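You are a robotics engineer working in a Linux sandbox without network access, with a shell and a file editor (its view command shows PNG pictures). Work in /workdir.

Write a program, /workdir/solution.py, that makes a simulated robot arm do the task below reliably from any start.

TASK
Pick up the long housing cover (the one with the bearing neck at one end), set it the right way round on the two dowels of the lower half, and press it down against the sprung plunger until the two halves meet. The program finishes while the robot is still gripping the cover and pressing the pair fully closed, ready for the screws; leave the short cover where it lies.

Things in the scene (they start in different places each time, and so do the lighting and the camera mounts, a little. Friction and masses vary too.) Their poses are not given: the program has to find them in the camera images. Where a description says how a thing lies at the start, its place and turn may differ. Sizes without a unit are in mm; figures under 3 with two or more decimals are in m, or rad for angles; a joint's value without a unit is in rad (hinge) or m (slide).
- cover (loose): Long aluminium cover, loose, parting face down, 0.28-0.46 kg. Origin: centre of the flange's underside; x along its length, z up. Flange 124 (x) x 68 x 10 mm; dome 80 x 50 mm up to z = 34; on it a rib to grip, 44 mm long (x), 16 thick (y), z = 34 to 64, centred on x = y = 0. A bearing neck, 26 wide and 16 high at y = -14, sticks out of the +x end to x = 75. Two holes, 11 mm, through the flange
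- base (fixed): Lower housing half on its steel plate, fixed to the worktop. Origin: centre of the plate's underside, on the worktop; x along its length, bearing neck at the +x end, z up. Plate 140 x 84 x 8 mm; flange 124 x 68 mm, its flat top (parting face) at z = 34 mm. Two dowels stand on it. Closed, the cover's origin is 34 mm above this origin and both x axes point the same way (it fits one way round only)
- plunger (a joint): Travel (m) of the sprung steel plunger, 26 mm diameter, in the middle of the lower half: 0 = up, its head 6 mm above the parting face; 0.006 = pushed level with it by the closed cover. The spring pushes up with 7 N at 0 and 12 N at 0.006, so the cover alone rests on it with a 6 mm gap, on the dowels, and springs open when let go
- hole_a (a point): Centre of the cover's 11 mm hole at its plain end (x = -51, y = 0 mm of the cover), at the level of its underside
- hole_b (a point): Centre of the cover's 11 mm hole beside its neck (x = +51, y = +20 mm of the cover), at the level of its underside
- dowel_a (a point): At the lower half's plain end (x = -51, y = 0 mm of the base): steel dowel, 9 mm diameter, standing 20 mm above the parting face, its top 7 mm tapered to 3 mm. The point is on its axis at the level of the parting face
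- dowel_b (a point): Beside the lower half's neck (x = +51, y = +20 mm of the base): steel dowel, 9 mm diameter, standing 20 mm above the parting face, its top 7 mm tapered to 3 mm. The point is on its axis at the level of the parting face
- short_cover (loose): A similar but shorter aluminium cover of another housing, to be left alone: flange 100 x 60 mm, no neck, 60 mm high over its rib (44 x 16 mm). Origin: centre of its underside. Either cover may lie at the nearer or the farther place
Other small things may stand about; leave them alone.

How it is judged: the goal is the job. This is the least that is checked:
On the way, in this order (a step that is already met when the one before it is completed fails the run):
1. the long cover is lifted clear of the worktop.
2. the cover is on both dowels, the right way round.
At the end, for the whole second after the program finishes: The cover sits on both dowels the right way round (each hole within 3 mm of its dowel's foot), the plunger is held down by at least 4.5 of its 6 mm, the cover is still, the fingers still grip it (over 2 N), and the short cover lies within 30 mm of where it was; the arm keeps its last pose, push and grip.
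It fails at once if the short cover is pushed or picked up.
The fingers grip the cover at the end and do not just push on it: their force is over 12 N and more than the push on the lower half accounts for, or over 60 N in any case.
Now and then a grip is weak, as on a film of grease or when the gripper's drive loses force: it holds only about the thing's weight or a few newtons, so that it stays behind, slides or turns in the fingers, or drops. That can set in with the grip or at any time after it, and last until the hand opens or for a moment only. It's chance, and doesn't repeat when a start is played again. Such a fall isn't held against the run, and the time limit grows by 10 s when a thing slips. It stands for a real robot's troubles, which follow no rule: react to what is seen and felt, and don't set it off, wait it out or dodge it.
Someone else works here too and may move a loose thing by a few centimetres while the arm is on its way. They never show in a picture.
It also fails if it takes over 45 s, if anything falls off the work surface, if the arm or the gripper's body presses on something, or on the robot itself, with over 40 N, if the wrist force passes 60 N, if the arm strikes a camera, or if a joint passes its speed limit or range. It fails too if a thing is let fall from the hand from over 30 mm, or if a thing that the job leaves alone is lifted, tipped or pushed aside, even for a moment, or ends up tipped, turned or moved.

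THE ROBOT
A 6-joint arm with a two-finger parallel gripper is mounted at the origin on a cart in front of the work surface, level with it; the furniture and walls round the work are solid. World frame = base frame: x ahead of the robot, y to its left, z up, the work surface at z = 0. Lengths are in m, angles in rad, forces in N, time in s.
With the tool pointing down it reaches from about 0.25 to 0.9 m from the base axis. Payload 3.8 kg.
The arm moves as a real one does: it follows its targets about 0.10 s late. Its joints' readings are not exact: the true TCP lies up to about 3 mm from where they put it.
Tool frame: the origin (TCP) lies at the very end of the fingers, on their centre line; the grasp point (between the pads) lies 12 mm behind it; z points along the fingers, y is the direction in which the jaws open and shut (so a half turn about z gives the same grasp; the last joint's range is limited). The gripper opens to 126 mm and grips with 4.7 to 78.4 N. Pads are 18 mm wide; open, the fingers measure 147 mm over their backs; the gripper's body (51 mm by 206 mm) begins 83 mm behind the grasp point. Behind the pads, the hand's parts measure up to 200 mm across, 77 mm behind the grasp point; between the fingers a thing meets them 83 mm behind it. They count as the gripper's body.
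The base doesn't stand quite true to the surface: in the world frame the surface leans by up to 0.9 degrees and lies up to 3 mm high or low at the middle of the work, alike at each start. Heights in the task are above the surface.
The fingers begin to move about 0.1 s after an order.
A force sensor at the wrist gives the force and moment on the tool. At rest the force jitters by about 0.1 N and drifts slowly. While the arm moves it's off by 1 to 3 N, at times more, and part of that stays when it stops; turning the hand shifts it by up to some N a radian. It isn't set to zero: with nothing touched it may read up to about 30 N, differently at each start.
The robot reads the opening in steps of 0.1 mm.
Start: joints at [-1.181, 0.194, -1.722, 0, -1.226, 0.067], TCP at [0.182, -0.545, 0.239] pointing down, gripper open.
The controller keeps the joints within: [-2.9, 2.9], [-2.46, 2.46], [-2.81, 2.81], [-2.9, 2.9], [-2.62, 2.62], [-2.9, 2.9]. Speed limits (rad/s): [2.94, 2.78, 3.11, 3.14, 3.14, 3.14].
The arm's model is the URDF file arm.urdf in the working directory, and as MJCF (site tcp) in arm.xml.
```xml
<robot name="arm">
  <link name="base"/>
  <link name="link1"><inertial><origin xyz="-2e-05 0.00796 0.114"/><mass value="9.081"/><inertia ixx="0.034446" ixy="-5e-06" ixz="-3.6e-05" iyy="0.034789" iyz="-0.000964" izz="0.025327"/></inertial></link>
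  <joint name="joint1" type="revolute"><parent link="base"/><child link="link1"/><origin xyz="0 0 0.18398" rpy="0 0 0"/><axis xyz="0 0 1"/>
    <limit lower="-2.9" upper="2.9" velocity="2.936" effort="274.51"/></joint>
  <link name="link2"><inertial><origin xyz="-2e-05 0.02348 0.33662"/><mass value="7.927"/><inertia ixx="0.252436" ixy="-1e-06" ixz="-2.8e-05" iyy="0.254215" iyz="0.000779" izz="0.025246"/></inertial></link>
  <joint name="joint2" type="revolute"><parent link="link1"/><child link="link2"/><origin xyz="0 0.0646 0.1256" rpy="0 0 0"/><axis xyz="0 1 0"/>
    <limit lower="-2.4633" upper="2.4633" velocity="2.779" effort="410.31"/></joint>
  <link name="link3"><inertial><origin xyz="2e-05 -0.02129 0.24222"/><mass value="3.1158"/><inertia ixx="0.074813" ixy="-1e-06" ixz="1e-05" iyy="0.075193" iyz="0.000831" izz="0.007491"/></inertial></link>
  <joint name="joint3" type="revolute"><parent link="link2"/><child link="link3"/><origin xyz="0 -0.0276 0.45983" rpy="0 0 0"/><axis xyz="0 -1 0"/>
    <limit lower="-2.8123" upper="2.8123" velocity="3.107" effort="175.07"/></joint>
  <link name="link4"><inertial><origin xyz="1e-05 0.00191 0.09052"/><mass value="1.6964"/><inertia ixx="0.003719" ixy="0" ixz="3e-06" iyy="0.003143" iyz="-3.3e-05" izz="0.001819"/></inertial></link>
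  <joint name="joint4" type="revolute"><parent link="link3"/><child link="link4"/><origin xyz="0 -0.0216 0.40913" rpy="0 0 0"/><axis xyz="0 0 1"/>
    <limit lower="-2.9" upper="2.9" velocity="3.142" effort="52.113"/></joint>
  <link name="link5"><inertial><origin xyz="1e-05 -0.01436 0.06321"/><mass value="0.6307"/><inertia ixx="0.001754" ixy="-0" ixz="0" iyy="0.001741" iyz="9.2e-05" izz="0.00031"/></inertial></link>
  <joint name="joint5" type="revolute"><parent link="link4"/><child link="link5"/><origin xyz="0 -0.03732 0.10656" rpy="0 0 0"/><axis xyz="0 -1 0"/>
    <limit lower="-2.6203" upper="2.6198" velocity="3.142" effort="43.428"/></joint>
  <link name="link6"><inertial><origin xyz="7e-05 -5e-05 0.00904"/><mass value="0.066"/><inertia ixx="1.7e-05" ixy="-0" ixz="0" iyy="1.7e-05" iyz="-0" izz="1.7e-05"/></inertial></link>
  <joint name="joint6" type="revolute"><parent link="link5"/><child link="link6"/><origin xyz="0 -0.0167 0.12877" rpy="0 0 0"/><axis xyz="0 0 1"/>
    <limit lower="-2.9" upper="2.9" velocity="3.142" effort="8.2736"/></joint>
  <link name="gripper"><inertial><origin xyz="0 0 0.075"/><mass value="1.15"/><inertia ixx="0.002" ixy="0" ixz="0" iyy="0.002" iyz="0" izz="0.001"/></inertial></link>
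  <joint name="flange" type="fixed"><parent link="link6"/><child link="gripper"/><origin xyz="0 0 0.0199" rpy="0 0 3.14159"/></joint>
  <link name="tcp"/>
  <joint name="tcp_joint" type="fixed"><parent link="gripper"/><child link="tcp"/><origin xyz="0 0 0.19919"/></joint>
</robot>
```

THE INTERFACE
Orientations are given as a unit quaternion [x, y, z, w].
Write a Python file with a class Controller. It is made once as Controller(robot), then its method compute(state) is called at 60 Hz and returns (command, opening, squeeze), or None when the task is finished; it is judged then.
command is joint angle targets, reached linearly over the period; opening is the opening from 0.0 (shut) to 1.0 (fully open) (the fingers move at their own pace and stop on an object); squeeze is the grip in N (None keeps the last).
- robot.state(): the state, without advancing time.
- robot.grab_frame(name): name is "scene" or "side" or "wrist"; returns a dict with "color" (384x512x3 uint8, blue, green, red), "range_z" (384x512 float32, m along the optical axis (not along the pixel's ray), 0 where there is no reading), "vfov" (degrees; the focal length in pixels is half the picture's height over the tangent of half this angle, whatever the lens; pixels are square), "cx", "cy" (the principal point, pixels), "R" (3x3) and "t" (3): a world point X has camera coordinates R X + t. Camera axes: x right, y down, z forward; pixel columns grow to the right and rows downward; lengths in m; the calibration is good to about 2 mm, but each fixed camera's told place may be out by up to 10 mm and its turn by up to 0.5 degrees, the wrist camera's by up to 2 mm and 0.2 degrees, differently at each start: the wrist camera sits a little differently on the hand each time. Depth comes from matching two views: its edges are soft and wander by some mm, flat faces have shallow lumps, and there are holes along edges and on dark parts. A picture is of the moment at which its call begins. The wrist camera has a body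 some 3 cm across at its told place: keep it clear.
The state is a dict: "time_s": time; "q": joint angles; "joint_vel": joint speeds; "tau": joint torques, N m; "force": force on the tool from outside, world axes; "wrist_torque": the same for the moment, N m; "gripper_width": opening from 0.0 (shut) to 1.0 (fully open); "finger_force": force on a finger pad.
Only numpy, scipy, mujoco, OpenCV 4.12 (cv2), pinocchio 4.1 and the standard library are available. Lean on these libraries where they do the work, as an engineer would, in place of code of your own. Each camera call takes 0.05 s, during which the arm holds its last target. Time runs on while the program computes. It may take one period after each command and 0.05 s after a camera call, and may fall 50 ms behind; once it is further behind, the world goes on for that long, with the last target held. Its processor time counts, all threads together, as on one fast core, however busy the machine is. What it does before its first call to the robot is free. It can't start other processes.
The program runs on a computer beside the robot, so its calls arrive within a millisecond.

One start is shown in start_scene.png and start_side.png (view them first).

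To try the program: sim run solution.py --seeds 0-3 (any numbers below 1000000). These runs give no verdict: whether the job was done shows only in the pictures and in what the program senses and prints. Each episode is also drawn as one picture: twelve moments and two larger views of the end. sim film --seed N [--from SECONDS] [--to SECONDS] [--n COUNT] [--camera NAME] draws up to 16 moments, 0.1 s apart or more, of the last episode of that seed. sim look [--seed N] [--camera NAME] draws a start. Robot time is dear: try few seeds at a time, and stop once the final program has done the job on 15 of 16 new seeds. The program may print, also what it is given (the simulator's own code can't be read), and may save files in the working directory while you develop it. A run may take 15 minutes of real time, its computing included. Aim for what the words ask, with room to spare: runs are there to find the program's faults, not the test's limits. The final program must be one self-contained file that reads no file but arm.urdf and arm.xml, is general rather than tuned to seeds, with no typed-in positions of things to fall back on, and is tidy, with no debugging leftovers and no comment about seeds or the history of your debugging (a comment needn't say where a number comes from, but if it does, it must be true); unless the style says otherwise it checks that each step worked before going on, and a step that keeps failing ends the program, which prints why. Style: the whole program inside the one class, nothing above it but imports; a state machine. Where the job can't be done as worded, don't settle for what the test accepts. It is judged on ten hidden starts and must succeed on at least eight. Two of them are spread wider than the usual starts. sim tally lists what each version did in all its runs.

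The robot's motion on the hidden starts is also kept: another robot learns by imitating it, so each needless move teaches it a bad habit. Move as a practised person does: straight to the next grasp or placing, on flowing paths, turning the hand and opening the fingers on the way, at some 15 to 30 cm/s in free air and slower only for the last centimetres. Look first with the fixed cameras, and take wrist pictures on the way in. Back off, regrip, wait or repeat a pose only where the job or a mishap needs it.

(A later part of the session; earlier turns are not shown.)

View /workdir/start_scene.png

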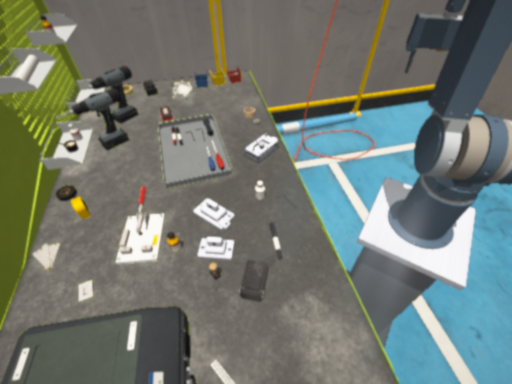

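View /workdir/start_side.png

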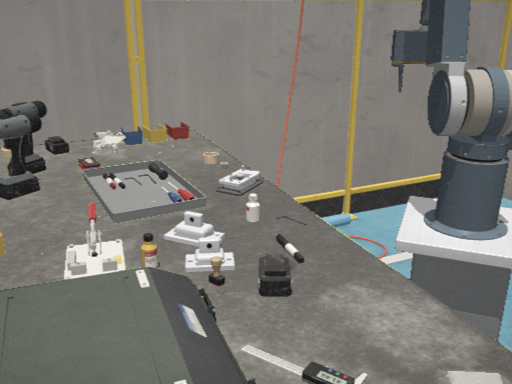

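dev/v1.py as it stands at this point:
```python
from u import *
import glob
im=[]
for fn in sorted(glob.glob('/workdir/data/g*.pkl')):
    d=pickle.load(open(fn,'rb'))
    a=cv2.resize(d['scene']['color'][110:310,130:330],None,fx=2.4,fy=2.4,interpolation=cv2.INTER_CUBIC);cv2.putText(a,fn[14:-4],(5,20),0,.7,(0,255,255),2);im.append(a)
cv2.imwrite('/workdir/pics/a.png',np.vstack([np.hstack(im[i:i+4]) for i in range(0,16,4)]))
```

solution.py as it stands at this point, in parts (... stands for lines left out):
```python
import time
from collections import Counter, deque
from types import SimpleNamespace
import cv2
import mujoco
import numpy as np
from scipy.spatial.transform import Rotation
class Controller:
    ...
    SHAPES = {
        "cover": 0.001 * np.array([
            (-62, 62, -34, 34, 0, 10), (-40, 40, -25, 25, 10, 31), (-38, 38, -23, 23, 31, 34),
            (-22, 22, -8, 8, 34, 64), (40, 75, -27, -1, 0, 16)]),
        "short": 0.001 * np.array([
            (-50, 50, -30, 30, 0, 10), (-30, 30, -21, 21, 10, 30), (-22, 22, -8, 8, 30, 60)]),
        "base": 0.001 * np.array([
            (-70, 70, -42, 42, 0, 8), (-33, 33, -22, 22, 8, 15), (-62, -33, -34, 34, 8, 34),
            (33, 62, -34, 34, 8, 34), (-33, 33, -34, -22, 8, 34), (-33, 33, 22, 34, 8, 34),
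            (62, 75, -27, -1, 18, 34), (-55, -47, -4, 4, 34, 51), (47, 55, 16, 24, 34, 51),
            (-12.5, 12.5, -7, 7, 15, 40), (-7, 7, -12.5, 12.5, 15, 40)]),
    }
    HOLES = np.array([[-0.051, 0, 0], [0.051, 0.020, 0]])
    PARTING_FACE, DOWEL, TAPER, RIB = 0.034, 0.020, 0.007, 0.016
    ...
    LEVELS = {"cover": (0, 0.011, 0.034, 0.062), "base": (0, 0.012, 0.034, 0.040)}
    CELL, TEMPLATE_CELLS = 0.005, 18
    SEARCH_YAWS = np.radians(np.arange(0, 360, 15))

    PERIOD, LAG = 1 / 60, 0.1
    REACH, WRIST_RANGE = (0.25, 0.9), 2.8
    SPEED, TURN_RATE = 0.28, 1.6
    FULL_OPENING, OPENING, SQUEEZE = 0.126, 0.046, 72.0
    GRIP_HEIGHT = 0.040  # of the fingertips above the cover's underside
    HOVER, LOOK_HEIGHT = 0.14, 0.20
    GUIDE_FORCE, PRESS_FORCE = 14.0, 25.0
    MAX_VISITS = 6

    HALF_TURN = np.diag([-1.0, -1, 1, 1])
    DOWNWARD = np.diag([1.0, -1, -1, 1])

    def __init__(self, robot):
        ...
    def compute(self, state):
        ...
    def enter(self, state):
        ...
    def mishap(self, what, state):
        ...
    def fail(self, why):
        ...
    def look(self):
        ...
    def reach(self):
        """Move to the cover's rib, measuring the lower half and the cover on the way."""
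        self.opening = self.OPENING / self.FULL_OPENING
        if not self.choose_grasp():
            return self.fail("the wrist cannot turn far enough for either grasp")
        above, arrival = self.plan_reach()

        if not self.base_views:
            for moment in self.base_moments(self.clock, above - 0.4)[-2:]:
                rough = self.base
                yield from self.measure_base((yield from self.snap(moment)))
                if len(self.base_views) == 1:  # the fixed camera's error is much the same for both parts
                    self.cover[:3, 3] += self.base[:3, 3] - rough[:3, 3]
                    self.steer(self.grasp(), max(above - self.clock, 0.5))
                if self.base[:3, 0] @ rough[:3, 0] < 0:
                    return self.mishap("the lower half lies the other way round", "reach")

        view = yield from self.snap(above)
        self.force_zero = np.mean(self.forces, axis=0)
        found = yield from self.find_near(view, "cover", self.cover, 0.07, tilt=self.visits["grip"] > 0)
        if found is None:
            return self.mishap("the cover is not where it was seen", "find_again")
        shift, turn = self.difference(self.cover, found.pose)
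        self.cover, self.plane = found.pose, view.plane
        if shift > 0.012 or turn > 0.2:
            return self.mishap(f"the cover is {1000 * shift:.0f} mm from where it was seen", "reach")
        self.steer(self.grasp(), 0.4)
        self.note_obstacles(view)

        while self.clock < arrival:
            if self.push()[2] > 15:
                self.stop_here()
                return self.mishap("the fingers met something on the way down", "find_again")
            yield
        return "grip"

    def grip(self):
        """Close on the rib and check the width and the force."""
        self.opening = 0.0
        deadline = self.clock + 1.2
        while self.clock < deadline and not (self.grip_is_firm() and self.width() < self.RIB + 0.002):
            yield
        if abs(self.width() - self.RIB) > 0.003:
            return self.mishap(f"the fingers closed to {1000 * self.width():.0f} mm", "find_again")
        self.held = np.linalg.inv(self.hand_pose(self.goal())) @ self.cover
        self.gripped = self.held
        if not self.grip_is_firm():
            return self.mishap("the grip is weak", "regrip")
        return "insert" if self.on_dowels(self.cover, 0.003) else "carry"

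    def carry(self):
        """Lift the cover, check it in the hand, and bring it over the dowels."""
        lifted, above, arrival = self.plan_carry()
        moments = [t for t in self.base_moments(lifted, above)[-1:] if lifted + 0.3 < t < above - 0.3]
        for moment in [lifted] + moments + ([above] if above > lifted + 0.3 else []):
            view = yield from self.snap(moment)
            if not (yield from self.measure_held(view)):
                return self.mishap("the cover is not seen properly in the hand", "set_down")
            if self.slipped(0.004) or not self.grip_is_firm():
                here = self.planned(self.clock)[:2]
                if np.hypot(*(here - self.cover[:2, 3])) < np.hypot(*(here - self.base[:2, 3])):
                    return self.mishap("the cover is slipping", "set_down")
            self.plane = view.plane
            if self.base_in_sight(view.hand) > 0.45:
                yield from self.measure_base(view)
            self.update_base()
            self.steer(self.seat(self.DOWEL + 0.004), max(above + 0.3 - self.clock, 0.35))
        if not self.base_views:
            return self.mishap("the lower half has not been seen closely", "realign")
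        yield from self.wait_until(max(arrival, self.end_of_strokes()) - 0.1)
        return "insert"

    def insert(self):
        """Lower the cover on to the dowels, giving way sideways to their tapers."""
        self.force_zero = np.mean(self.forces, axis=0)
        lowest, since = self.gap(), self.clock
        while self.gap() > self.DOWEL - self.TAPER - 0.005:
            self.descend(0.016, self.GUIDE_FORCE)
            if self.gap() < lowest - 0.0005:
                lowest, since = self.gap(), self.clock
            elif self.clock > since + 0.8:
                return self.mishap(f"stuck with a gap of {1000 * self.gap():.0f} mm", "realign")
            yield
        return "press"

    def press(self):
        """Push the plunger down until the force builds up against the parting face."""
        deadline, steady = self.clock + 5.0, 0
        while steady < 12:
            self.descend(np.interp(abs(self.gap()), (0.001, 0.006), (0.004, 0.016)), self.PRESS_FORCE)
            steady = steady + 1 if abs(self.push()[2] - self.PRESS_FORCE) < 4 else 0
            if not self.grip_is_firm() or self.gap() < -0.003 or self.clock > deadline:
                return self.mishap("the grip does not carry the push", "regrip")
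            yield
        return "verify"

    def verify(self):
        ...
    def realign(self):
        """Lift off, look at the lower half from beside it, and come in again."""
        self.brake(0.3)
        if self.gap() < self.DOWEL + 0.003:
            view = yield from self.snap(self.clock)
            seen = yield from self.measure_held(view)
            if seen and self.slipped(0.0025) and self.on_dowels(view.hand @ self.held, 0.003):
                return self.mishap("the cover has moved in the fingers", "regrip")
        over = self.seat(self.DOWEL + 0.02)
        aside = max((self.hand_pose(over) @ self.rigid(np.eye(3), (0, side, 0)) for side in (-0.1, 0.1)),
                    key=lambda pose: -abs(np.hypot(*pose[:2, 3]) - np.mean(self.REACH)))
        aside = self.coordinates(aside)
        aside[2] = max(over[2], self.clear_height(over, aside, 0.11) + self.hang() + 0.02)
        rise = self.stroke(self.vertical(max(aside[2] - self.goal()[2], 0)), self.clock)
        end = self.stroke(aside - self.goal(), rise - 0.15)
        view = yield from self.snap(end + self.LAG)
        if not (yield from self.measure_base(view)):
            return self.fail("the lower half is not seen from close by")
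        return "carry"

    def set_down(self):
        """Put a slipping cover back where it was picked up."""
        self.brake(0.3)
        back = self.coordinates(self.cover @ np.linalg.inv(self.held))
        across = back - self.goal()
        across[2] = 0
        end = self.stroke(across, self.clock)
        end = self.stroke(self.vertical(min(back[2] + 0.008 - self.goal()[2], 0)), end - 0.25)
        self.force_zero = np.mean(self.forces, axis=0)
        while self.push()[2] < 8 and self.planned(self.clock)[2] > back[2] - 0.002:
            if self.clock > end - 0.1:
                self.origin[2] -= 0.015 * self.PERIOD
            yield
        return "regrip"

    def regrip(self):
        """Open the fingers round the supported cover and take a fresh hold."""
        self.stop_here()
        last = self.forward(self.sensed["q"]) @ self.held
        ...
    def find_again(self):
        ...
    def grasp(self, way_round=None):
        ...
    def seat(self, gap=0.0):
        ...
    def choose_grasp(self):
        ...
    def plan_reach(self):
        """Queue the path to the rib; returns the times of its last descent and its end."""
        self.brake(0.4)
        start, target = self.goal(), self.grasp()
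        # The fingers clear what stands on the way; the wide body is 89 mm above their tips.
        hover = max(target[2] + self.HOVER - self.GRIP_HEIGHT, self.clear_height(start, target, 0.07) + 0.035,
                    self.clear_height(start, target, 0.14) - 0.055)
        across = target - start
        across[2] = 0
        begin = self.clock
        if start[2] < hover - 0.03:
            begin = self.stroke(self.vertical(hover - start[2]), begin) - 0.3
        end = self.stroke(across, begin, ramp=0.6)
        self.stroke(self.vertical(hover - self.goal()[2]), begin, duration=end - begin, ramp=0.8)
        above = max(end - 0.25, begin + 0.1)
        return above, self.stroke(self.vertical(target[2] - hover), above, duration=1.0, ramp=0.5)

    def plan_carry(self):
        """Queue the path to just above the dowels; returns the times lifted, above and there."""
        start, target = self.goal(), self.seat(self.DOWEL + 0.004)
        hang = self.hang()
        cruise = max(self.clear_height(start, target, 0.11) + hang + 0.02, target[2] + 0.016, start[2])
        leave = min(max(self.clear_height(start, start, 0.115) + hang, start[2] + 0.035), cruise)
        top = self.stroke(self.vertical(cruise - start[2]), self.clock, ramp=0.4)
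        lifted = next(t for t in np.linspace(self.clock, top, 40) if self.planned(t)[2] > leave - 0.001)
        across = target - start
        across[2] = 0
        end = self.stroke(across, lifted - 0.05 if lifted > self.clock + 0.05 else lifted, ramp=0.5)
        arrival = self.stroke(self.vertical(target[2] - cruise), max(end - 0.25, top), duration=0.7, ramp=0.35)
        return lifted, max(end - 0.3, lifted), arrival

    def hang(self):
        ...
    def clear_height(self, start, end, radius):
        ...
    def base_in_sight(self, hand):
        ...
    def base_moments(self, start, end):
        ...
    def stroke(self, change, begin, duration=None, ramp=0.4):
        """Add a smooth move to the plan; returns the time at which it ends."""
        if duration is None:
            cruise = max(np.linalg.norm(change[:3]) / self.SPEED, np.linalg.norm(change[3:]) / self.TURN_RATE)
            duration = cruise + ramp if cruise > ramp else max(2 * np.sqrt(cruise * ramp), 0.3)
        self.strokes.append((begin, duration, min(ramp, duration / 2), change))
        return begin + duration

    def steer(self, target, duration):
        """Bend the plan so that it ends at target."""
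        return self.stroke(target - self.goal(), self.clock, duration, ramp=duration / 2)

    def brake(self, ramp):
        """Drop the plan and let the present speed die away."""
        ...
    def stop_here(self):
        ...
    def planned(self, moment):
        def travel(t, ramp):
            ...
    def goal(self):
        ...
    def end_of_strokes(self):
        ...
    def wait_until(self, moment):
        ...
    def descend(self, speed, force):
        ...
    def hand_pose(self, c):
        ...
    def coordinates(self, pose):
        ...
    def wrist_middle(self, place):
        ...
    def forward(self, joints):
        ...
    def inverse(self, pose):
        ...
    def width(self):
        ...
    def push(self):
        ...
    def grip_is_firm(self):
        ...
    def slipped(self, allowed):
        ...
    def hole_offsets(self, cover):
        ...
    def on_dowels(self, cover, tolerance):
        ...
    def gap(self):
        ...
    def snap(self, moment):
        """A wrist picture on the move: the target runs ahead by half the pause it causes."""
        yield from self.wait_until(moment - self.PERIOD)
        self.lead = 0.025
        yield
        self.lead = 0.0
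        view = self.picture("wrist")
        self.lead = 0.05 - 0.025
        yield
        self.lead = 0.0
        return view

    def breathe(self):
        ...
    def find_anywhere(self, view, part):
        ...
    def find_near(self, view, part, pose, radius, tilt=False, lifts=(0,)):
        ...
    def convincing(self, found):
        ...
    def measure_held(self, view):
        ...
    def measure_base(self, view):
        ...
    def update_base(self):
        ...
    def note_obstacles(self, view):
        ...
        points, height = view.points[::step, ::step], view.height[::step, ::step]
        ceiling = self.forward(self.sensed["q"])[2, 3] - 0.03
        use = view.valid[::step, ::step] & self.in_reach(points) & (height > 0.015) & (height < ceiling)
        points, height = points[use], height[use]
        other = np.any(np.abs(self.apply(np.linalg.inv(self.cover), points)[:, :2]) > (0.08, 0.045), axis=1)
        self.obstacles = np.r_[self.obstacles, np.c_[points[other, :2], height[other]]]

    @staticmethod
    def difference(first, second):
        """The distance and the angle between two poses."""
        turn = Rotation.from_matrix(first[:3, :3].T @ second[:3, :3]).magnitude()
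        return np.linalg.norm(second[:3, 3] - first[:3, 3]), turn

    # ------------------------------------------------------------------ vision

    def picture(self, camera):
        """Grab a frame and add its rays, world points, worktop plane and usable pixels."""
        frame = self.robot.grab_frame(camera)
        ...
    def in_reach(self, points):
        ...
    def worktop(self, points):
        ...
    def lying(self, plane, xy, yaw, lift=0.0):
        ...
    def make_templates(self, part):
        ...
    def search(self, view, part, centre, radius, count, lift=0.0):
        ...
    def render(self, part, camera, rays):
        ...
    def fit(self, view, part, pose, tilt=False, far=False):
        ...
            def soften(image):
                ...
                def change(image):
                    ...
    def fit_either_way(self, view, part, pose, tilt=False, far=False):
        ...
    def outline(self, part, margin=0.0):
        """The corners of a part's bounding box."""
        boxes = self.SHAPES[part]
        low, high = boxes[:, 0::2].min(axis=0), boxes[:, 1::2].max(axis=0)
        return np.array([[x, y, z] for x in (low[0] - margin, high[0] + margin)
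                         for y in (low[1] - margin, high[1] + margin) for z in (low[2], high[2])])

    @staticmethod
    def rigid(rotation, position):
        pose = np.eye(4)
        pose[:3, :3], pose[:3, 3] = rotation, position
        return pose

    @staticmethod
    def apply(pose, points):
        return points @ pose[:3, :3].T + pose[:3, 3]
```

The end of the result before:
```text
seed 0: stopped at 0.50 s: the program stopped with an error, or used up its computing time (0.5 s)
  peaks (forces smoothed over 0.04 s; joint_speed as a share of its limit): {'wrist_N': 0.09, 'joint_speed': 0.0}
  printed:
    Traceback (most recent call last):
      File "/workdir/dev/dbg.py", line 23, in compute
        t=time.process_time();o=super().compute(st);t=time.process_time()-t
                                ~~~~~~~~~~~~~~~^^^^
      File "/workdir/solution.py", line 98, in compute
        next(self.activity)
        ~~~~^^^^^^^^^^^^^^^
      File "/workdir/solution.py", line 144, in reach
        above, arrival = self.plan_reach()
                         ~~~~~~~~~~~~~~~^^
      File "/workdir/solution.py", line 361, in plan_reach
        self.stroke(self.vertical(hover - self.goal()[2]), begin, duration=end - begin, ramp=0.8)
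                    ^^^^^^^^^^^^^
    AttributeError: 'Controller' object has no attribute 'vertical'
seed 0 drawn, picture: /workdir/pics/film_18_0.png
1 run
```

```bash
cd /workdir; python - <<'E'
s=open('solution.py').read()
s=s.replace('''    def steer(self,''','''    @staticmethod
    def vertical(rise):
        return np.array([0, 0, rise, 0, 0, 0], float)

    def steer(self,''')
open('solution.py','w').write(s)
import re
d=set(re.findall(r'def (\w+)',s))|set(re.findall(r'self\.(\w+)(?=[^=\n(]*=[^=])',s))|set(re.findall(r'\b[A-Z_]{3,}\b',s))
print(set(re.findall(r'self\.(\w+)',s))-d)
E
sim run dev/dbg.py --seeds 0
```

```text
set()
seed 0: ran (11.98 s)
  peaks (forces smoothed over 0.04 s; joint_speed as a share of its limit): {'wrist_N': 24.04, 'joint_speed': 0.35}
  printed:
      3.28 reach base [516.5  55.2   2.1] yaw -106.8 s0.87 a0.99 hyaw -3 inhand [112.1  -2.9 177.5] [-0.1  0.4 55.6]
      3.78 reach base [515.8  53.7   1.6] yaw -106.7 s0.99 a0.98 hyaw 12 inhand [ 31.5 145.1 164.3] [-0.1  0.2 50.3]
      4.40 reach cover [529.6 371.7   4.8] yaw -148.3 s0.99 a0.96 hyaw 30 inhand [ 14.6 -12.9 147.7] [0.6 0.  1.9]
      6.12 carry cover [523.5 366.8  28.3] yaw -147.8 s0.72 a0.95 hyaw 32 inhand [-0.3 -0.  39.8] [-0.3  0.1  0.5]
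      7.42 carry cover [517.4  96.5  92. ] yaw -111.9 s0.71 a0.95 hyaw 67 inhand [-0.4  0.5 39.9] [-0.4 -0.6  1. ]
      10.68 verify cover [517.6  53.2  36.6] yaw -107.2 s0.73 a0.95 hyaw 72 inhand [ 0.1  0.4 39.9] [-0.8 -0.5  0.6]
    Closed: gap 0.4 mm, push 27 N, grip 72 N
    389129 look@0.00 reach@0.47 grip@5.32 carry@5.60 insert@7.97 press@9.07 verify@10.55 done@10.68
    final hole offsets  [-0.2  1.2  0.3 -0.   0.3 -0.4]
    max side 5.6 max z 26.5 final [-5.6 -0.3 26.6] torque(Ncm) [21.9 81.   3.5] carry top 133
seed 0 drawn, picture: /workdir/pics/film_19_0.png
1 run
```

View /workdir/pics/film_19_0.png

```bash
cd /workdir/dev; cat > pl.py <<'E'
import sys,pickle,numpy as np,cv2
np.set_printoptions(precision=2,suppress=True,linewidth=200)
fr,log=pickle.load(open(f'/workdir/data/r{sys.argv[1]}.pkl','rb'))
t=np.array([l['time_s'] for l in log]);A=np.array([l['act'] for l in log]);g=lambda k:np.array([l[k] for l in log])
v=np.gradient(A,t,axis=0)
ser=[('speed, vz',[np.linalg.norm(v[:,:3],axis=1),v[:,2]],-.3,.4),('yawrate',[v[:,3]],-2,2),('z',[A[:,2]],0,.25),('push',list(g('push').T),-15,35),('torque',list((g('wrist_torque')-g('wrist_torque')[0]).T),-1.5,1.5),('ff,width',[g('finger_force'),g('gripper_width')*126],0,130),('cpu',[g('cpu')],0,.06)]
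im=np.full((180*len(ser),1700,3),255,np.uint8);X=t/t[-1]*1690
for i,(n,ys,lo,hi) in enumerate(ser):
    cv2.putText(im,f'{n} [{lo},{hi}]',(5,i*180+15),0,.5,(0,0,0));y0=int(i*180+175+lo/(hi-lo)*170);cv2.line(im,(0,y0),(1700,y0),(200,200,200))
    for y,c in zip(ys,[(0,0,255),(0,150,0),(255,0,0)]): cv2.polylines(im,[np.c_[X,i*180+175-(y-lo)/(hi-lo)*170].astype(np.int32)],False,c,1,cv2.LINE_AA)
for i in range(1,len(log)):
    if log[i]['state']!=log[i-1]['state']: cv2.line(im,(int(X[i]),0),(int(X[i]),2000),(150,150,150));cv2.putText(im,log[i]['state']+' %.1f'%t[i],(int(X[i]),30+i%3*14),0,.5,(0,0,0))
cv2.imwrite('/workdir/pics/a.png',im)
if len(sys.argv)>2:
  for l in log[::3]:
    if l['time_s']>float(sys.argv[2]) and l['time_s']<float(sys.argv[3]): print('%.2f'%l['time_s'],l['state'],'gap %.2f'%(l['gap']*1e3),(l['cmd']-l['act'])[:3]*1e3,l['push'],l['wrist_torque'],'%.1f %.1f'%(l['finger_force'],l['gripper_width']*126))
E
python pl.py 389129 7.7 11
```

View /workdir/pics/a.png

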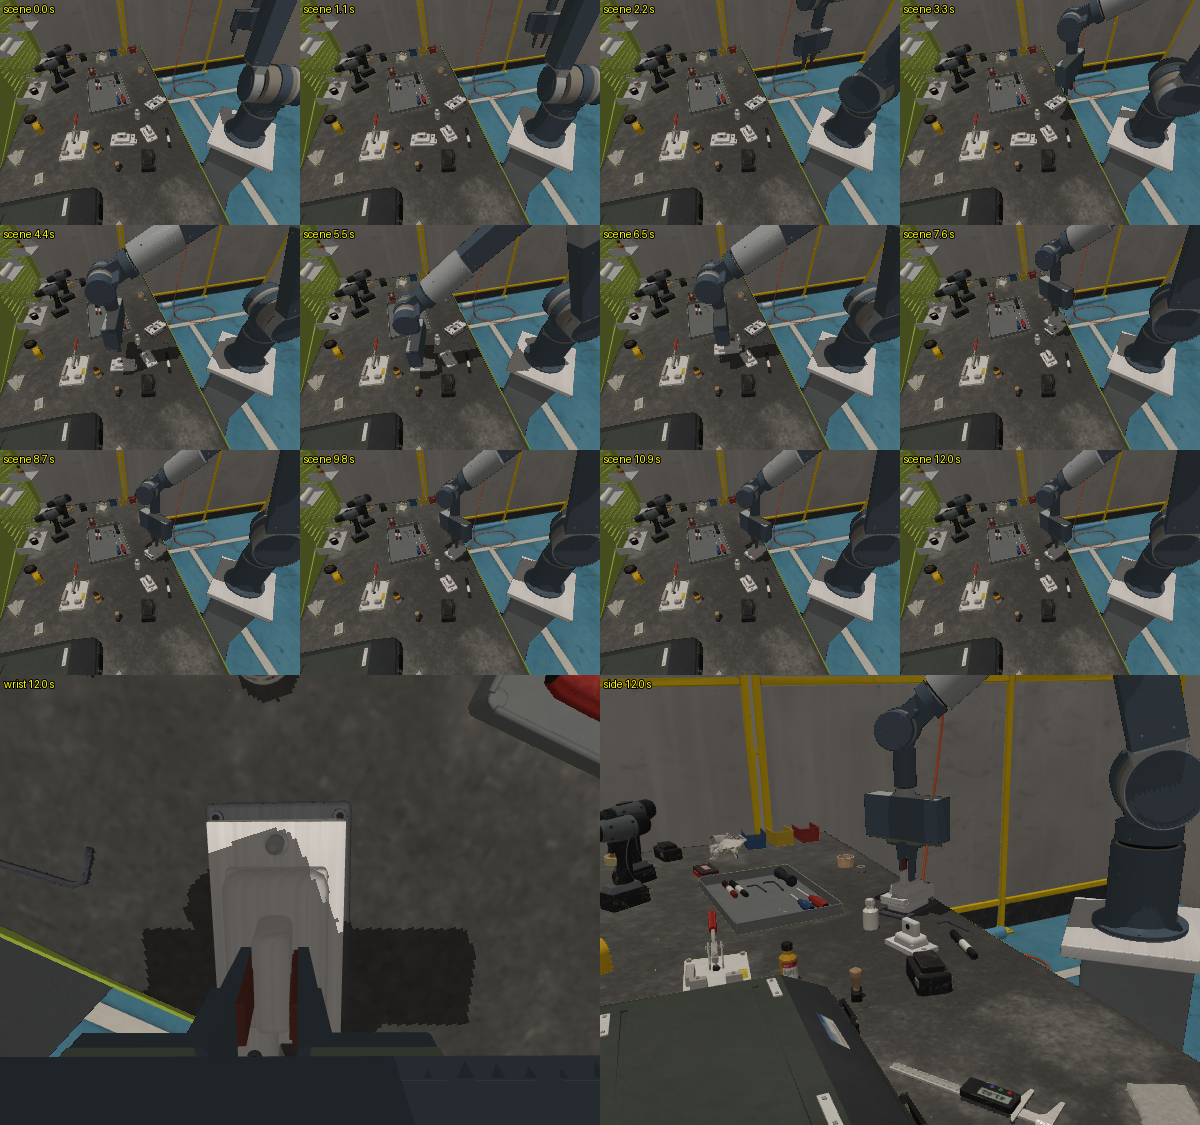

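```text
7.75 carry gap 50.52 [ -2.22   0.63 -14.58] [-0.03 -0.8  -1.88] [ 0.2 -0.3 -0.1] 72.0 15.6
7.80 carry gap 46.03 [ -2.49   0.54 -14.17] [ 0.9  -1.28 -2.08] [ 0.11 -0.34 -0.08] 72.0 15.6
7.85 carry gap 40.44 [ -1.96   0.18 -11.93] [ 1.01 -0.75 -2.65] [ 0.21 -0.31 -0.1 ] 72.0 15.6
7.90 carry gap 34.77 [-0.96  0.26 -8.65] [ 0.34 -0.28 -2.93] [ 0.19 -0.3  -0.1 ] 72.0 15.6
7.95 carry gap 29.84 [ 0.17  0.44 -5.14] [-0.42 -0.94 -3.47] [ 0.18 -0.26 -0.08] 72.0 15.6
8.00 insert gap 26.22 [ 0.99  0.56 -2.92] [-0.82 -0.79 -0.79] [ 0.18 -0.25 -0.1 ] 72.0 15.6
8.05 insert gap 24.00 [ 1.22  0.61 -1.61] [-0.22 -0.19 -0.89] [ 0.19 -0.27 -0.09] 72.0 15.6
8.10 insert gap 22.82 [ 0.92  0.56 -1.22] [ 0.07 -0.29 -0.13] [ 0.2  -0.28 -0.09] 72.0 15.6
8.15 insert gap 22.22 [ 0.42  0.49 -1.42] [-0.31 -0.65 -0.09] [ 0.18 -0.29 -0.08] 72.0 15.6
8.20 insert gap 21.82 [-0.05  0.42 -1.82] [-0.19 -0.51  0.19] [ 0.19 -0.3  -0.1 ] 72.0 15.6
8.25 insert gap 21.38 [-0.36  0.36 -2.17] [-0.12 -0.93  0.33] [ 0.19 -0.29 -0.09] 72.0 15.6
8.30 insert gap 20.73 [-0.49  0.34 -2.32] [ 0.01 -0.77  0.27] [ 0.18 -0.29 -0.1 ] 72.0 15.6
8.35 insert gap 19.92 [-0.45  0.35 -2.31] [-0.44 -1.15  0.53] [ 0.18 -0.29 -0.09] 72.0 15.6
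8.40 insert gap 19.01 [-0.34  0.37 -2.2 ] [-0.33 -0.75  0.38] [ 0.18 -0.27 -0.09] 72.0 15.6
8.45 insert gap 18.06 [-0.21  0.4  -2.06] [-0.48 -0.6   0.32] [ 0.18 -0.28 -0.09] 72.0 15.6
8.50 insert gap 17.14 [-0.12  0.42 -1.94] [ 0.06 -0.49 -0.01] [ 0.19 -0.28 -0.09] 72.0 15.6
8.55 insert gap 16.25 [-0.07  0.43 -1.84] [-0.03 -0.57 -0.09] [ 0.19 -0.28 -0.08] 72.0 15.6
8.60 insert gap 15.39 [-0.05  0.44 -1.79] [ 0.04 -0.86 -0.23] [ 0.18 -0.29 -0.09] 72.0 15.6
8.65 insert gap 14.57 [-0.05  0.44 -1.77] [-0.16 -1.2  -0.26] [ 0.17 -0.28 -0.09] 72.0 15.6
8.70 insert gap 13.75 [-0.06  0.45 -1.75] [-0.19 -0.84  0.13] [ 0.18 -0.28 -0.08] 72.0 15.6
8.75 insert gap 12.94 [-0.06  0.46 -1.74] [ 0.29 -0.47 -0.01] [ 0.19 -0.3  -0.08] 72.0 15.6
8.80 insert gap 12.17 [-0.14  0.45 -1.77] [ 0.55 -0.59 -0.15] [ 0.15 -0.39 -0.06] 72.0 15.6
8.85 insert gap 11.38 [-0.18  0.46 -1.77] [ 0.03 -0.48 -0.13] [ 0.17 -0.37 -0.07] 72.0 15.6
8.90 insert gap 10.59 [-0.19  0.46 -1.78] [ 0.26 -0.87 -0.05] [ 0.14 -0.4  -0.07] 72.0 15.6
8.95 insert gap 9.78 [-0.18  0.47 -1.78] [-0.3  -1.07  0.05] [ 0.13 -0.39 -0.06] 72.0 15.6
9.00 insert gap 8.98 [-0.18  0.48 -1.77] [ 0.24 -1.16  0.45] [ 0.15 -0.42 -0.06] 72.0 15.6
9.05 insert gap 8.18 [-0.18  0.5  -1.77] [-0.01 -1.26  0.1 ] [ 0.14 -0.42 -0.06] 72.0 15.6
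9.10 press gap 7.37 [-0.17  0.51 -1.76] [ 0.16 -0.99  0.07] [ 0.11 -0.44 -0.05] 72.0 15.6
9.15 press gap 6.57 [-0.18  0.51 -1.77] [ 0.67 -0.82  0.29] [ 0.14 -0.46 -0.04] 72.0 15.6
9.20 press gap 5.83 [-0.2   0.52 -1.82] [-0.38 -1.24  6.39] [ 0.13 -0.26 -0.07] 72.0 15.6
9.25 press gap 5.23 [-0.23  0.52 -1.95] [-1.08 -1.04  7.25] [ 0.11 -0.13 -0.07] 72.0 15.6
9.30 press gap 4.63 [-0.28  0.53 -2.01] [-1.51 -1.11  7.69] [ 0.13 -0.01 -0.09] 72.0 15.6
9.35 press gap 3.92 [-0.29  0.53 -1.89] [-1.26 -0.88  8.24] [ 0.14  0.03 -0.09] 72.0 15.6
9.40 press gap 3.21 [-0.28  0.54 -1.66] [-1.7  -0.88  8.9 ] [ 0.15 -0.   -0.08] 72.0 15.6
9.45 press gap 2.58 [-0.28  0.53 -1.42] [-1.57 -0.79  9.33] [ 0.16 -0.01 -0.08] 72.0 15.6
9.50 press gap 2.07 [-0.29  0.54 -1.24] [-1.62 -0.82  9.49] [ 0.18 -0.   -0.08] 72.0 15.6
9.55 press gap 1.68 [-0.31  0.54 -1.12] [-1.6  -0.88  9.81] [ 0.17  0.04 -0.09] 72.0 15.6
9.60 press gap 1.36 [-0.31  0.55 -1.03] [-1.68 -1.03 10.48] [ 0.17  0.08 -0.08] 72.0 15.6
9.65 press gap 1.11 [-0.32  0.55 -0.97] [-1.91 -1.17 10.59] [ 0.18  0.1  -0.08] 72.0 15.6
9.70 press gap 0.89 [-0.33  0.54 -0.92] [-2.04 -1.06 10.69] [ 0.17  0.12 -0.08] 72.0 15.6
9.75 press gap 0.72 [-0.36  0.54 -0.92] [-2.16 -1.21 10.79] [ 0.17  0.13 -0.08] 72.0 15.6
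9.80 press gap 0.54 [-0.35  0.54 -0.91] [-2.13 -1.   10.96] [ 0.17  0.13 -0.07] 72.0 15.6
9.85 press gap 0.39 [-0.36  0.54 -0.93] [-2.26 -1.27 11.82] [ 0.12  0.18 -0.08] 72.0 15.6
9.90 press gap 0.29 [-0.38  0.53 -0.97] [-2.7  -1.88 13.33] [ 0.04  0.15 -0.08] 72.0 15.6
9.95 press gap 0.23 [-0.52  0.49 -1.04] [-2.64 -1.86 14.31] [ 0.07  0.13 -0.07] 72.0 15.6
10.00 press gap 0.18 [-0.63  0.46 -1.11] [-2.79 -1.96 14.93] [ 0.08  0.14 -0.06] 72.0 15.6
10.05 press gap 0.14 [-0.74  0.43 -1.19] [-3.05 -1.83 15.52] [ 0.1   0.15 -0.06] 72.0 15.6
10.10 press gap 0.11 [-0.81  0.4  -1.27] [-3.42 -2.21 16.76] [ 0.05  0.22 -0.06] 72.0 15.6
10.15 press gap 0.09 [-0.86  0.37 -1.34] [-3.74 -2.3  17.63] [ 0.02  0.28 -0.06] 72.0 15.6
10.20 press gap 0.08 [-0.92  0.34 -1.41] [-4.16 -2.5  18.42] [-0.01  0.36 -0.05] 72.0 15.6
10.25 press gap 0.08 [-0.98  0.3  -1.48] [-4.52 -2.56 18.93] [-0.02  0.43 -0.05] 72.0 15.6
10.30 press gap 0.08 [-1.08  0.26 -1.56] [-4.42 -2.7  18.89] [-0.04  0.43 -0.04] 72.0 15.6
10.35 press gap 0.04 [-1.13  0.22 -1.58] [-4.68 -2.21 21.19] [ 0.07  0.43 -0.05] 72.0 15.6
10.40 press gap -0.01 [-1.15  0.2  -1.54] [-5.36 -0.47 25.58] [ 0.34  0.47 -0.04] 72.0 15.6
10.45 press gap -0.02 [-1.23  0.2  -1.51] [-5.54 -0.26 26.37] [ 0.39  0.52 -0.06] 72.0 15.6
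10.50 press gap -0.02 [-1.32  0.19 -1.5 ] [-5.58 -0.27 26.55] [ 0.39  0.53 -0.06] 72.0 15.6
10.55 verify gap -0.03 [-1.37  0.19 -1.47] [-5.61 -0.26 26.55] [ 0.4   0.55 -0.06] 72.0 15.6
10.65 verify gap -0.02 [-1.38  0.18 -1.48] [-5.67 -0.26 26.66] [ 0.4   0.57 -0.05] 72.0 15.6
```

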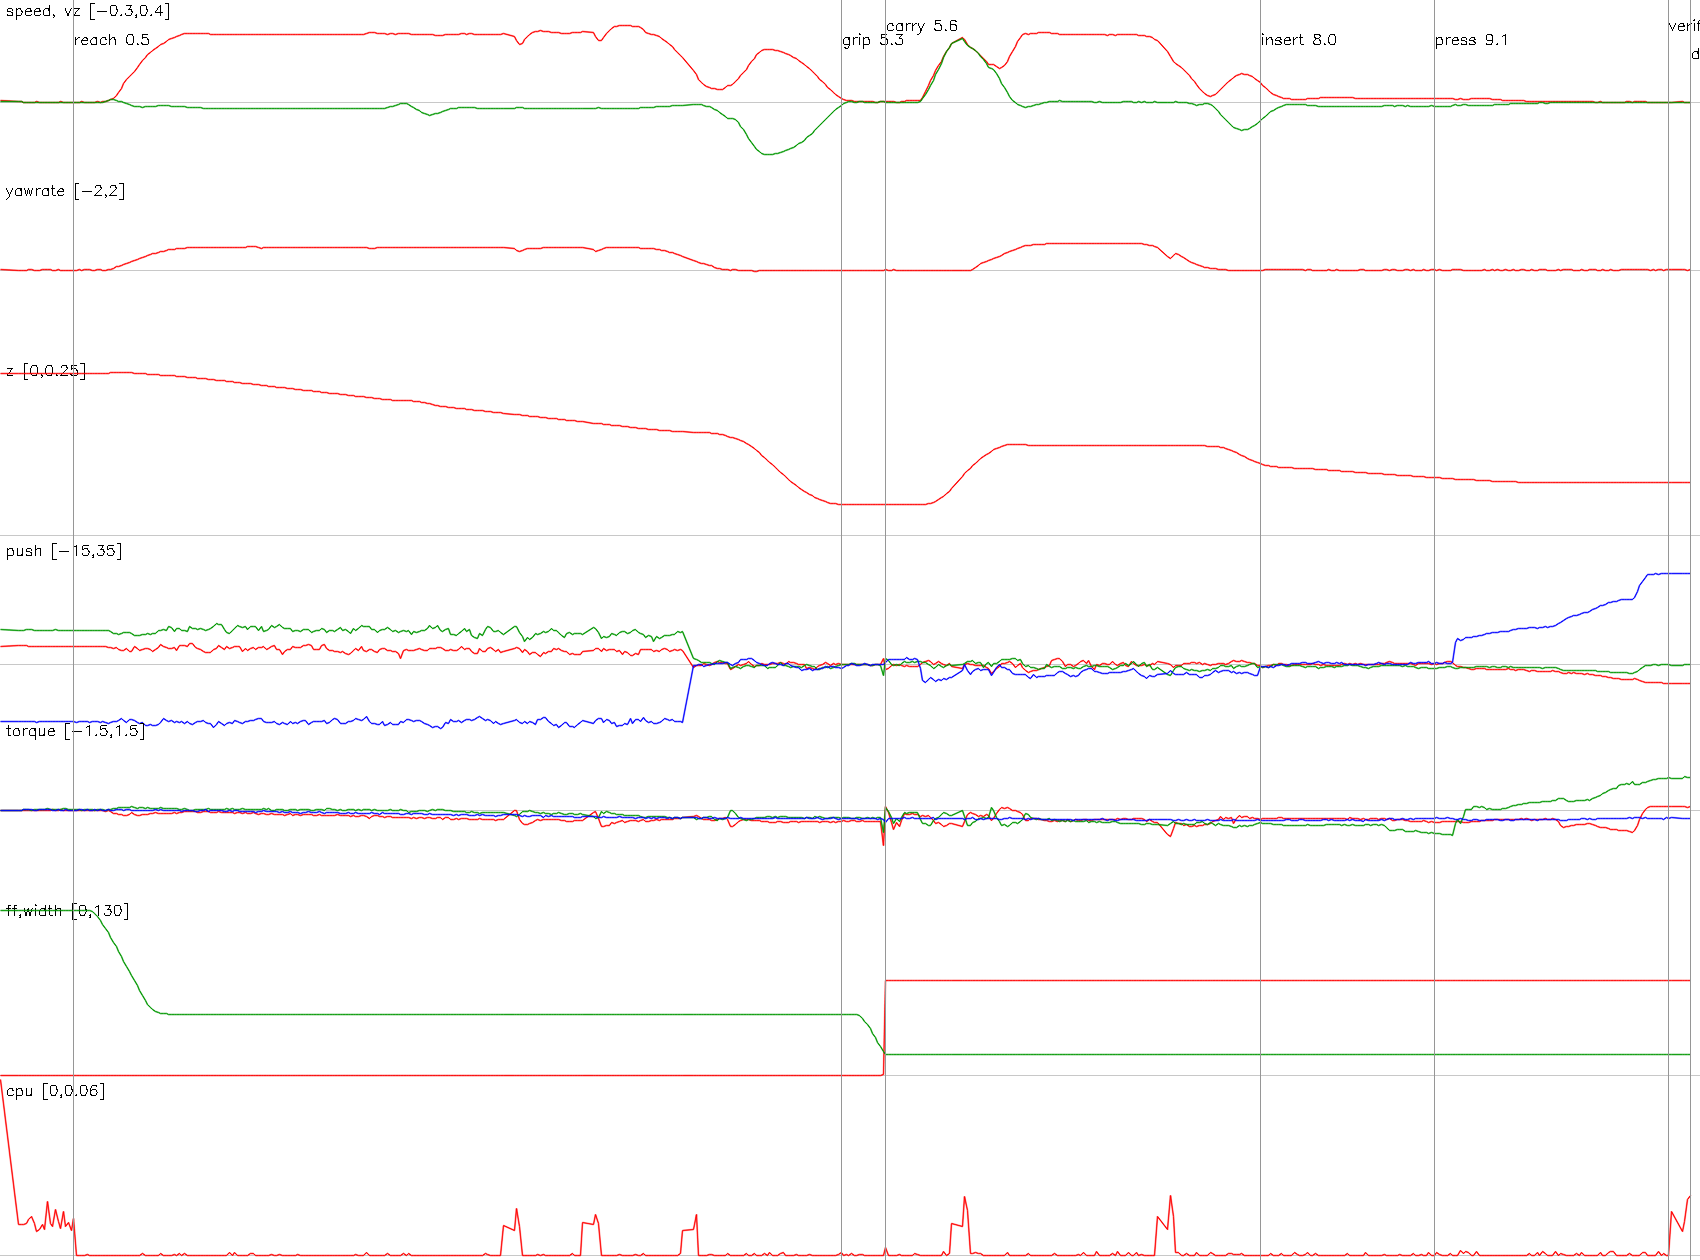

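```bash
cd /workdir; python - <<'E'
s=open('solution.py').read()
def rep(a,b):
    global s
    assert s.count(a)==1,a
    s=s.replace(a,b)
a=s.index("        self.brake(0.4)\n        start, target = self.goal(), self.grasp()");b=s.index("    def plan_carry")
s=s[:a]+'''        self.brake(0.3)
        start, target = self.goal(), self.grasp()
        # The fingers must clear the rib and what stands on the way; the wide body is 89 mm above their tips.
        safe = max(target[2] + 0.04, self.clear_height(start, target, 0.07) + 0.025,
                   self.clear_height(start, target, 0.14) - 0.06)
        hover = np.clip(start[2], safe, max(safe + 0.03, target[2] + self.HOVER - self.GRIP_HEIGHT))
        across = target - start
        across[2] = 0
        begin = self.clock
        if start[2] < hover - 0.01:
            begin = self.stroke(self.vertical(hover - start[2]), begin) - 0.15
        end = self.stroke(across, begin, ramp=0.6)
        self.stroke(self.vertical(hover - self.goal()[2]), begin, duration=end - begin, ramp=0.3)
        leave = max(end - np.interp(hover - safe, (0, 0.03), (0.25, 0.5)), begin)
        arrival = self.stroke(self.vertical(target[2] - hover), leave, duration=1.1, ramp=0.55)
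        return max(end - 0.25, begin), arrival

'''+s[b:]
rep('returns the times of its last descent and its end','returns the times at which the hand is above it and there')
rep("max(end - 0.25, top), duration=0.7","max(end - 0.4, top), duration=0.7")
rep("return lifted, max(end - 0.3, lifted), arrival","return lifted, max(end - 0.4, lifted), arrival")
rep("max(above + 0.3 - self.clock, 0.35)","max(above + 0.4 - self.clock, 0.35)")
rep("14.0, 25.0","14.0, 30.0")
rep('''        self.opening = 0.0
''','''        self.opening, self.force_zero = 0.0, np.mean(self.forces, axis=0)
''')
rep('''        self.force_zero = np.mean(self.forces, axis=0)
        lowest, since = self.gap(), self.clock
        while self.gap() > self.DOWEL - self.TAPER - 0.005:
            self.descend(0.016, self.GUIDE_FORCE)
''','''        lowest, since = self.gap(), self.clock
        while self.gap() > self.DOWEL - self.TAPER - 0.005:
            if self.gap() > self.DOWEL + 0.0015 and self.push()[2] < 5:
                self.force_zero = np.mean(self.forces, axis=0)
            self.descend(0.018, self.GUIDE_FORCE)
''')
rep("(0.004, 0.016)","(0.005, 0.018)")
rep("        self.lead = 0.025\n        yield\n        self.lead = 0.0\n        view = self.picture(\"wrist\")\n        self.lead = 0.05 - 0.025\n","        self.lead = 0.025\n        yield\n        view = self.picture(\"wrist\")\n")
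open('solution.py','w').write(s)
E
sim run dev/dbg.py --seeds 1-6
```

```text
seed 1: ran (11.48 s)
  peaks (forces smoothed over 0.04 s; joint_speed as a share of its limit): {'wrist_N': 23.9, 'joint_speed': 0.73}
  printed:
      2.93 reach base [458.9 121.    3.2] yaw -74.6 s0.85 a0.98 hyaw -25 inhand [   8.  -168.   179.9] [ 0.1  0.5 43.8]
      4.03 reach base [456.6 119.9   2.9] yaw -74.5 s0.99 a0.97 hyaw 1 inhand [-37.3 146.9 158.2] [ 0.7 -0.3 55.4]
      4.43 reach cover [536.1 387.6   5.5] yaw -168.4 s0.99 a0.96 hyaw 10 inhand [  8.9 -14.5 149.8] [ 0.9 -0.4  1.9]
      6.12 carry cover [531.  385.6  54.4] yaw -168.1 s0.71 a0.96 hyaw 12 inhand [-0.6 -2.1 40.2] [-0.3  0.1  0.3]
      7.17 carry cover [474.4 185.6  99.1] yaw -97.9 s0.70 a0.95 hyaw 82 inhand [-0.6 -2.1 40.2] [-0.3  0.6  0.3]
      10.18 verify cover [457.1 116.5  36.4] yaw -74.6 s0.72 a0.95 hyaw 105 inhand [-0.1 -2.4 40.2] [-0.8  0.5  0.2]
    Closed: gap -0.4 mm, push 27 N, grip 72 N
    177620 look@0.00 reach@0.43 grip@5.20 carry@5.48 insert@7.67 press@8.65 verify@10.07 done@10.18
    final hole offsets  [-0.4  0.5 -0.4 -0.4  0.4 -1.2]
    max side 4.6 max z 26.8 final [-4.7  0.1 26.9] torque(Ncm) [  6.5 159.7  -1.9] carry top 140
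seed 2: ran (12.05 s, 0.05 s of it while the program computed)
  peaks (forces smoothed over 0.04 s; joint_speed as a share of its limit): {'wrist_N': 29.95, 'joint_speed': 0.53}; upsets: ['cover was moved 19 mm at 3.4 s']
  printed:
      3.47 reach base [558.8  35.6   1.9] yaw -104.5 s0.97 a0.98 hyaw 22 inhand [ 71.3  95.4 154.6] [ 0.1 -0.  46.2]
      3.85 reach cover [530.  198.9   2.6] yaw 38.1 s0.99 a0.97 hyaw 36 inhand [ 29.5  12.2 142.4] [ 0.2 -0.1 -2.5]
    3.9 s, reach: the cover is 23 mm from where it was seen; going to reach
      4.13 reach cover [530.  198.7   2.7] yaw 38.4 s0.95 a0.96 hyaw 39 inhand [  7.9  20.  116.2] [ 0.2 -0.2  0.5]
      5.68 carry cover [523.2 195.9  13.4] yaw 38.3 s0.77 a0.95 hyaw 38 inhand [-0.2 -0.2 39.9] [-0.2 -0.3  0.1]
      6.68 carry cover [541.8 125.8  74.4] yaw -24.8 s0.76 a0.95 hyaw -25 inhand [-0.   0.2 40. ] [-0.3 -0.8  0.1]
      6.73 carry base [558.7  36.9   2.2] yaw -104.1 s0.98 a0.78 hyaw -25 inhand [ 52.   74.4 112. ] [ 0.1  0.1 56.3]
      7.30 carry cover [551.9  60.4  74.7] yaw -81.2 s0.76 a0.94 hyaw -81 inhand [ 0.  -0.1 40. ] [-0.4 -0.2  0.1]
      10.70 verify cover [560.5  36.3  36.1] yaw -104.6 s0.77 a0.95 hyaw -105 inhand [ 0.6  0.3 39.8] [-1.  -0.7 -0.2]
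    Closed: gap 0.1 mm, push 33 N, grip 72 N
    357056 look@0.00 reach@0.45 reach@3.85 grip@4.95 carry@5.23 insert@7.80 press@8.85 verify@10.55 done@10.70
    final hole offsets  [-1.6  1.5 -0.6 -1.6  1.3  0.1]
    max side 11.7 max z 32.9 final [-3.4  0.5 32.9] torque(Ncm) [-22.4 111.9  23.4] carry top 115
seed 3: ran (11.03 s, 0.07 s of it while the program computed)
  peaks (forces smoothed over 0.04 s; joint_speed as a share of its limit): {'wrist_N': 32.28, 'joint_speed': 0.74}; upsets: ['cover was moved 25 mm at 2.9 s']
  printed:
      3.47 reach base [565.4  19.2   3.5] yaw -87.1 s0.97 a0.98 hyaw 9 inhand [ 88.3  56.8 158.8] [ 0.2  0.4 57. ]
      3.85 reach cover [510.4 201.7   4.4] yaw -156.2 s0.95 a0.96 hyaw 21 inhand [ 13.1 -41.5 145.1] [0.3 0.3 3. ]
    3.9 s, reach: the cover is 19 mm from where it was seen; going to reach
      4.05 reach cover [510.4 201.7   4.4] yaw -156.0 s0.96 a0.95 hyaw 24 inhand [ -0.8 -20.4 127.5] [0.4 0.3 0.3]
      5.82 carry cover [503.  199.7  44.7] yaw -155.8 s0.71 a0.95 hyaw 24 inhand [-0.4 -0.7 40.1] [-0.2  0.3  0.2]
      6.22 carry cover [515.4 178.6  90.3] yaw -144.8 s0.70 a0.96 hyaw 35 inhand [-0.3 -0.6 40.1] [-0.3  0.2  0.2]
      6.27 carry base [564.8  18.3   3.5] yaw -87.4 s0.87 a0.95 hyaw 35 inhand [-52.4 159.4 125.7] [-0.1 -0.1 48.4]
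      6.62 carry cover [543.4  83.2  92.7] yaw -109.6 s0.70 a0.95 hyaw 70 inhand [-0.3 -0.2 40.2] [-0.4 -0.6  0.6]
      9.67 verify cover [566.   18.2  37.7] yaw -87.5 s0.72 a0.95 hyaw 92 inhand [ 0.4 -0.1 40.2] [-0.8 -0.7  0.2]
    Closed: gap -0.0 mm, push 36 N, grip 72 N
    130339 look@0.00 reach@0.55 reach@3.85 grip@4.95 carry@5.23 insert@7.12 press@8.10 verify@9.53 done@9.67
    final hole offsets  [-0.4  1.1 -0.  -0.3  0.6 -0.8]
    max side 6.9 max z 33.4 final [-7.   0.6 35.9] torque(Ncm) [ 28.  100.4   5.5] carry top 134
seed 4: ran (11.25 s)
  peaks (forces smoothed over 0.04 s; joint_speed as a share of its limit): {'wrist_N': 31.66, 'joint_speed': 0.69}
  printed:
      3.03 reach base [584.4  35.6   4. ] yaw -104.5 s0.86 a0.98 hyaw -35 inhand [  72.1 -129.4  177.5] [ 0.1  0.6 53.7]
      3.53 reach base [584.6  35.7   3.6] yaw -104.6 s0.99 a0.98 hyaw -26 inhand [ 87.  23. 165.] [ 0.1  0.5 56.1]
      4.02 reach cover [594.8 231.4   5.1] yaw 162.5 s0.99 a0.94 hyaw -18 inhand [  6.5 -20.  147.9] [ 0.5 -0.1  0.7]
      5.67 carry cover [588.6 229.2  43.6] yaw 162.5 s0.70 a0.95 hyaw -17 inhand [ 0.1 -0.5 41.2] [-0.5 -0.   0. ]
      6.15 carry cover [592.8 194.5  91.5] yaw -178.6 s0.69 a0.95 hyaw 1 inhand [ 0.  -0.5 41.2] [-0.5 -0.2 -0.1]
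      6.20 carry base [584.6  36.4   3.6] yaw -104.2 s0.83 a0.95 hyaw 1 inhand [-12.8 158.1 127.7] [-0.2  0.  55.1]
      6.72 carry cover [584.7  85.1  91.8] yaw -126.8 s0.69 a0.95 hyaw 53 inhand [ 0.  -0.2 41.2] [-0.5 -0.7  0.3]
      9.95 verify cover [584.6  36.4  36.8] yaw -104.8 s0.71 a0.95 hyaw 75 inhand [ 0.6 -0.1 41.2] [-1.2 -0.7 -0. ]
    Closed: gap -0.9 mm, push 36 N, grip 72 N
    093231 look@0.00 reach@0.43 grip@4.78 carry@5.07 insert@7.22 press@8.20 verify@9.83 done@9.95
    final hole offsets  [-0.2  1.4 -0.9 -0.1  0.8 -2.1]
    max side 6.7 max z 33.6 final [-6.9  0.8 35.7] torque(Ncm) [45.3 96.3  3.7] carry top 134
seed 5: ran (11.57 s)
  peaks (forces smoothed over 0.04 s; joint_speed as a share of its limit): {'wrist_N': 25.48, 'joint_speed': 0.52}
  printed:
      3.63 reach base [561.4 106.1   2.7] yaw -97.6 s0.90 a0.99 hyaw 8 inhand [ 88.5  24.2 161.2] [-0.1  0.3 55.1]
      4.10 reach cover [527.6 258.    3.3] yaw 24.3 s0.99 a0.95 hyaw 22 inhand [ 18.1 -15.9 145.3] [-0.1  0.2 -2.4]
      5.73 carry cover [520.4 254.3  42.9] yaw 24.2 s0.73 a0.95 hyaw 24 inhand [-0.8 -0.2 40.5] [-0.1 -0.1  0.1]
      6.53 carry cover [539.6 201.3  92.1] yaw -21.0 s0.72 a0.94 hyaw -21 inhand [-0.6  0.2 40.6] [-0.4 -0.7  0.1]
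      6.58 carry base [561.  105.8   2.8] yaw -97.5 s0.98 a0.81 hyaw -21 inhand [ 53.   82.6 129.5] [ 0.   0.1 55.8]
      7.12 carry cover [552.7 134.1  92.5] yaw -74.3 s0.73 a0.93 hyaw -74 inhand [-0.5  0.1 40.7] [-0.5 -0.4 -0. ]
      10.27 verify cover [560.4 104.7  36.4] yaw -97.6 s0.74 a0.95 hyaw -98 inhand [ 0.   0.6 40.6] [-1.  -0.9 -0. ]
    Closed: gap -0.5 mm, push 28 N, grip 72 N
    065550 look@0.00 reach@0.53 grip@4.87 carry@5.15 insert@7.62 press@8.60 verify@10.13 done@10.27
    final hole offsets  [ 0.8  0.2 -1.2  0.8  0.1 -0.5]
    max side 6.0 max z 28.2 final [-6.2  1.6 28.3] torque(Ncm) [  3.7 185.8  -1.2] carry top 133
seed 6: ran (12.07 s)
  peaks (forces smoothed over 0.04 s; joint_speed as a share of its limit): {'wrist_N': 32.11, 'joint_speed': 0.68}
  printed:
      3.67 reach base [532.8 153.5   6.6] yaw -94.5 s0.93 a0.96 hyaw -74 inhand [  59.4 -118.6  162.7] [ 0.3 -0.1 20.1]
      4.13 reach cover [442.6 319.3   7.1] yaw 106.0 s0.99 a0.95 hyaw -74 inhand [-17.2 -13.3 147. ] [ 0.1 -0.2  0.4]
      5.73 carry cover [436.2 314.   37.2] yaw 106.0 s0.72 a0.95 hyaw -74 inhand [ 0.1  0.1 41.4] [-0.4 -0.1  0. ]
      6.93 carry cover [488.1 234.3  89.8] yaw -172.3 s0.71 a0.94 hyaw 8 inhand [ 0.1  0.3 41.4] [-0.4 -0.3 -0. ]
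      6.98 carry base [533.2 154.3   6.6] yaw -94.3 s0.99 a0.84 hyaw 8 inhand [ 33.2  86.2 124.3] [ 0.  0. 56.]
      7.53 carry cover [517.3 177.3  91.8] yaw -116.8 s0.71 a0.94 hyaw 63 inhand [ 0.1  0.4 41.5] [-0.5 -0.7  0.4]
      10.77 verify cover [533.6 154.8  40. ] yaw -94.9 s0.73 a0.94 hyaw 85 inhand [ 0.6  0.6 41.4] [-1.  -0.7 -0. ]
    Closed: gap -0.8 mm, push 35 N, grip 72 N
    858690 look@0.00 reach@0.45 grip@4.90 carry@5.18 insert@8.03 press@9.03 verify@10.65 done@10.77
    final hole offsets  [-0.3  1.4 -0.9 -0.2  0.6 -1.9]
    max side 6.5 max z 32.9 final [-6.  -2.8 34.9] torque(Ncm) [-39.   68.7   1.6] carry top 133
seed 1 drawn, picture: /workdir/pics/film_25_1.png
seed 2 drawn, picture: /workdir/pics/film_25_2.png
seed 3 drawn, picture: /workdir/pics/film_25_3.png
seed 4 drawn, picture: /workdir/pics/film_25_4.png
seed 5 drawn, picture: /workdir/pics/film_25_5.png
seed 6 drawn, picture: /workdir/pics/film_25_6.png
6 run
```

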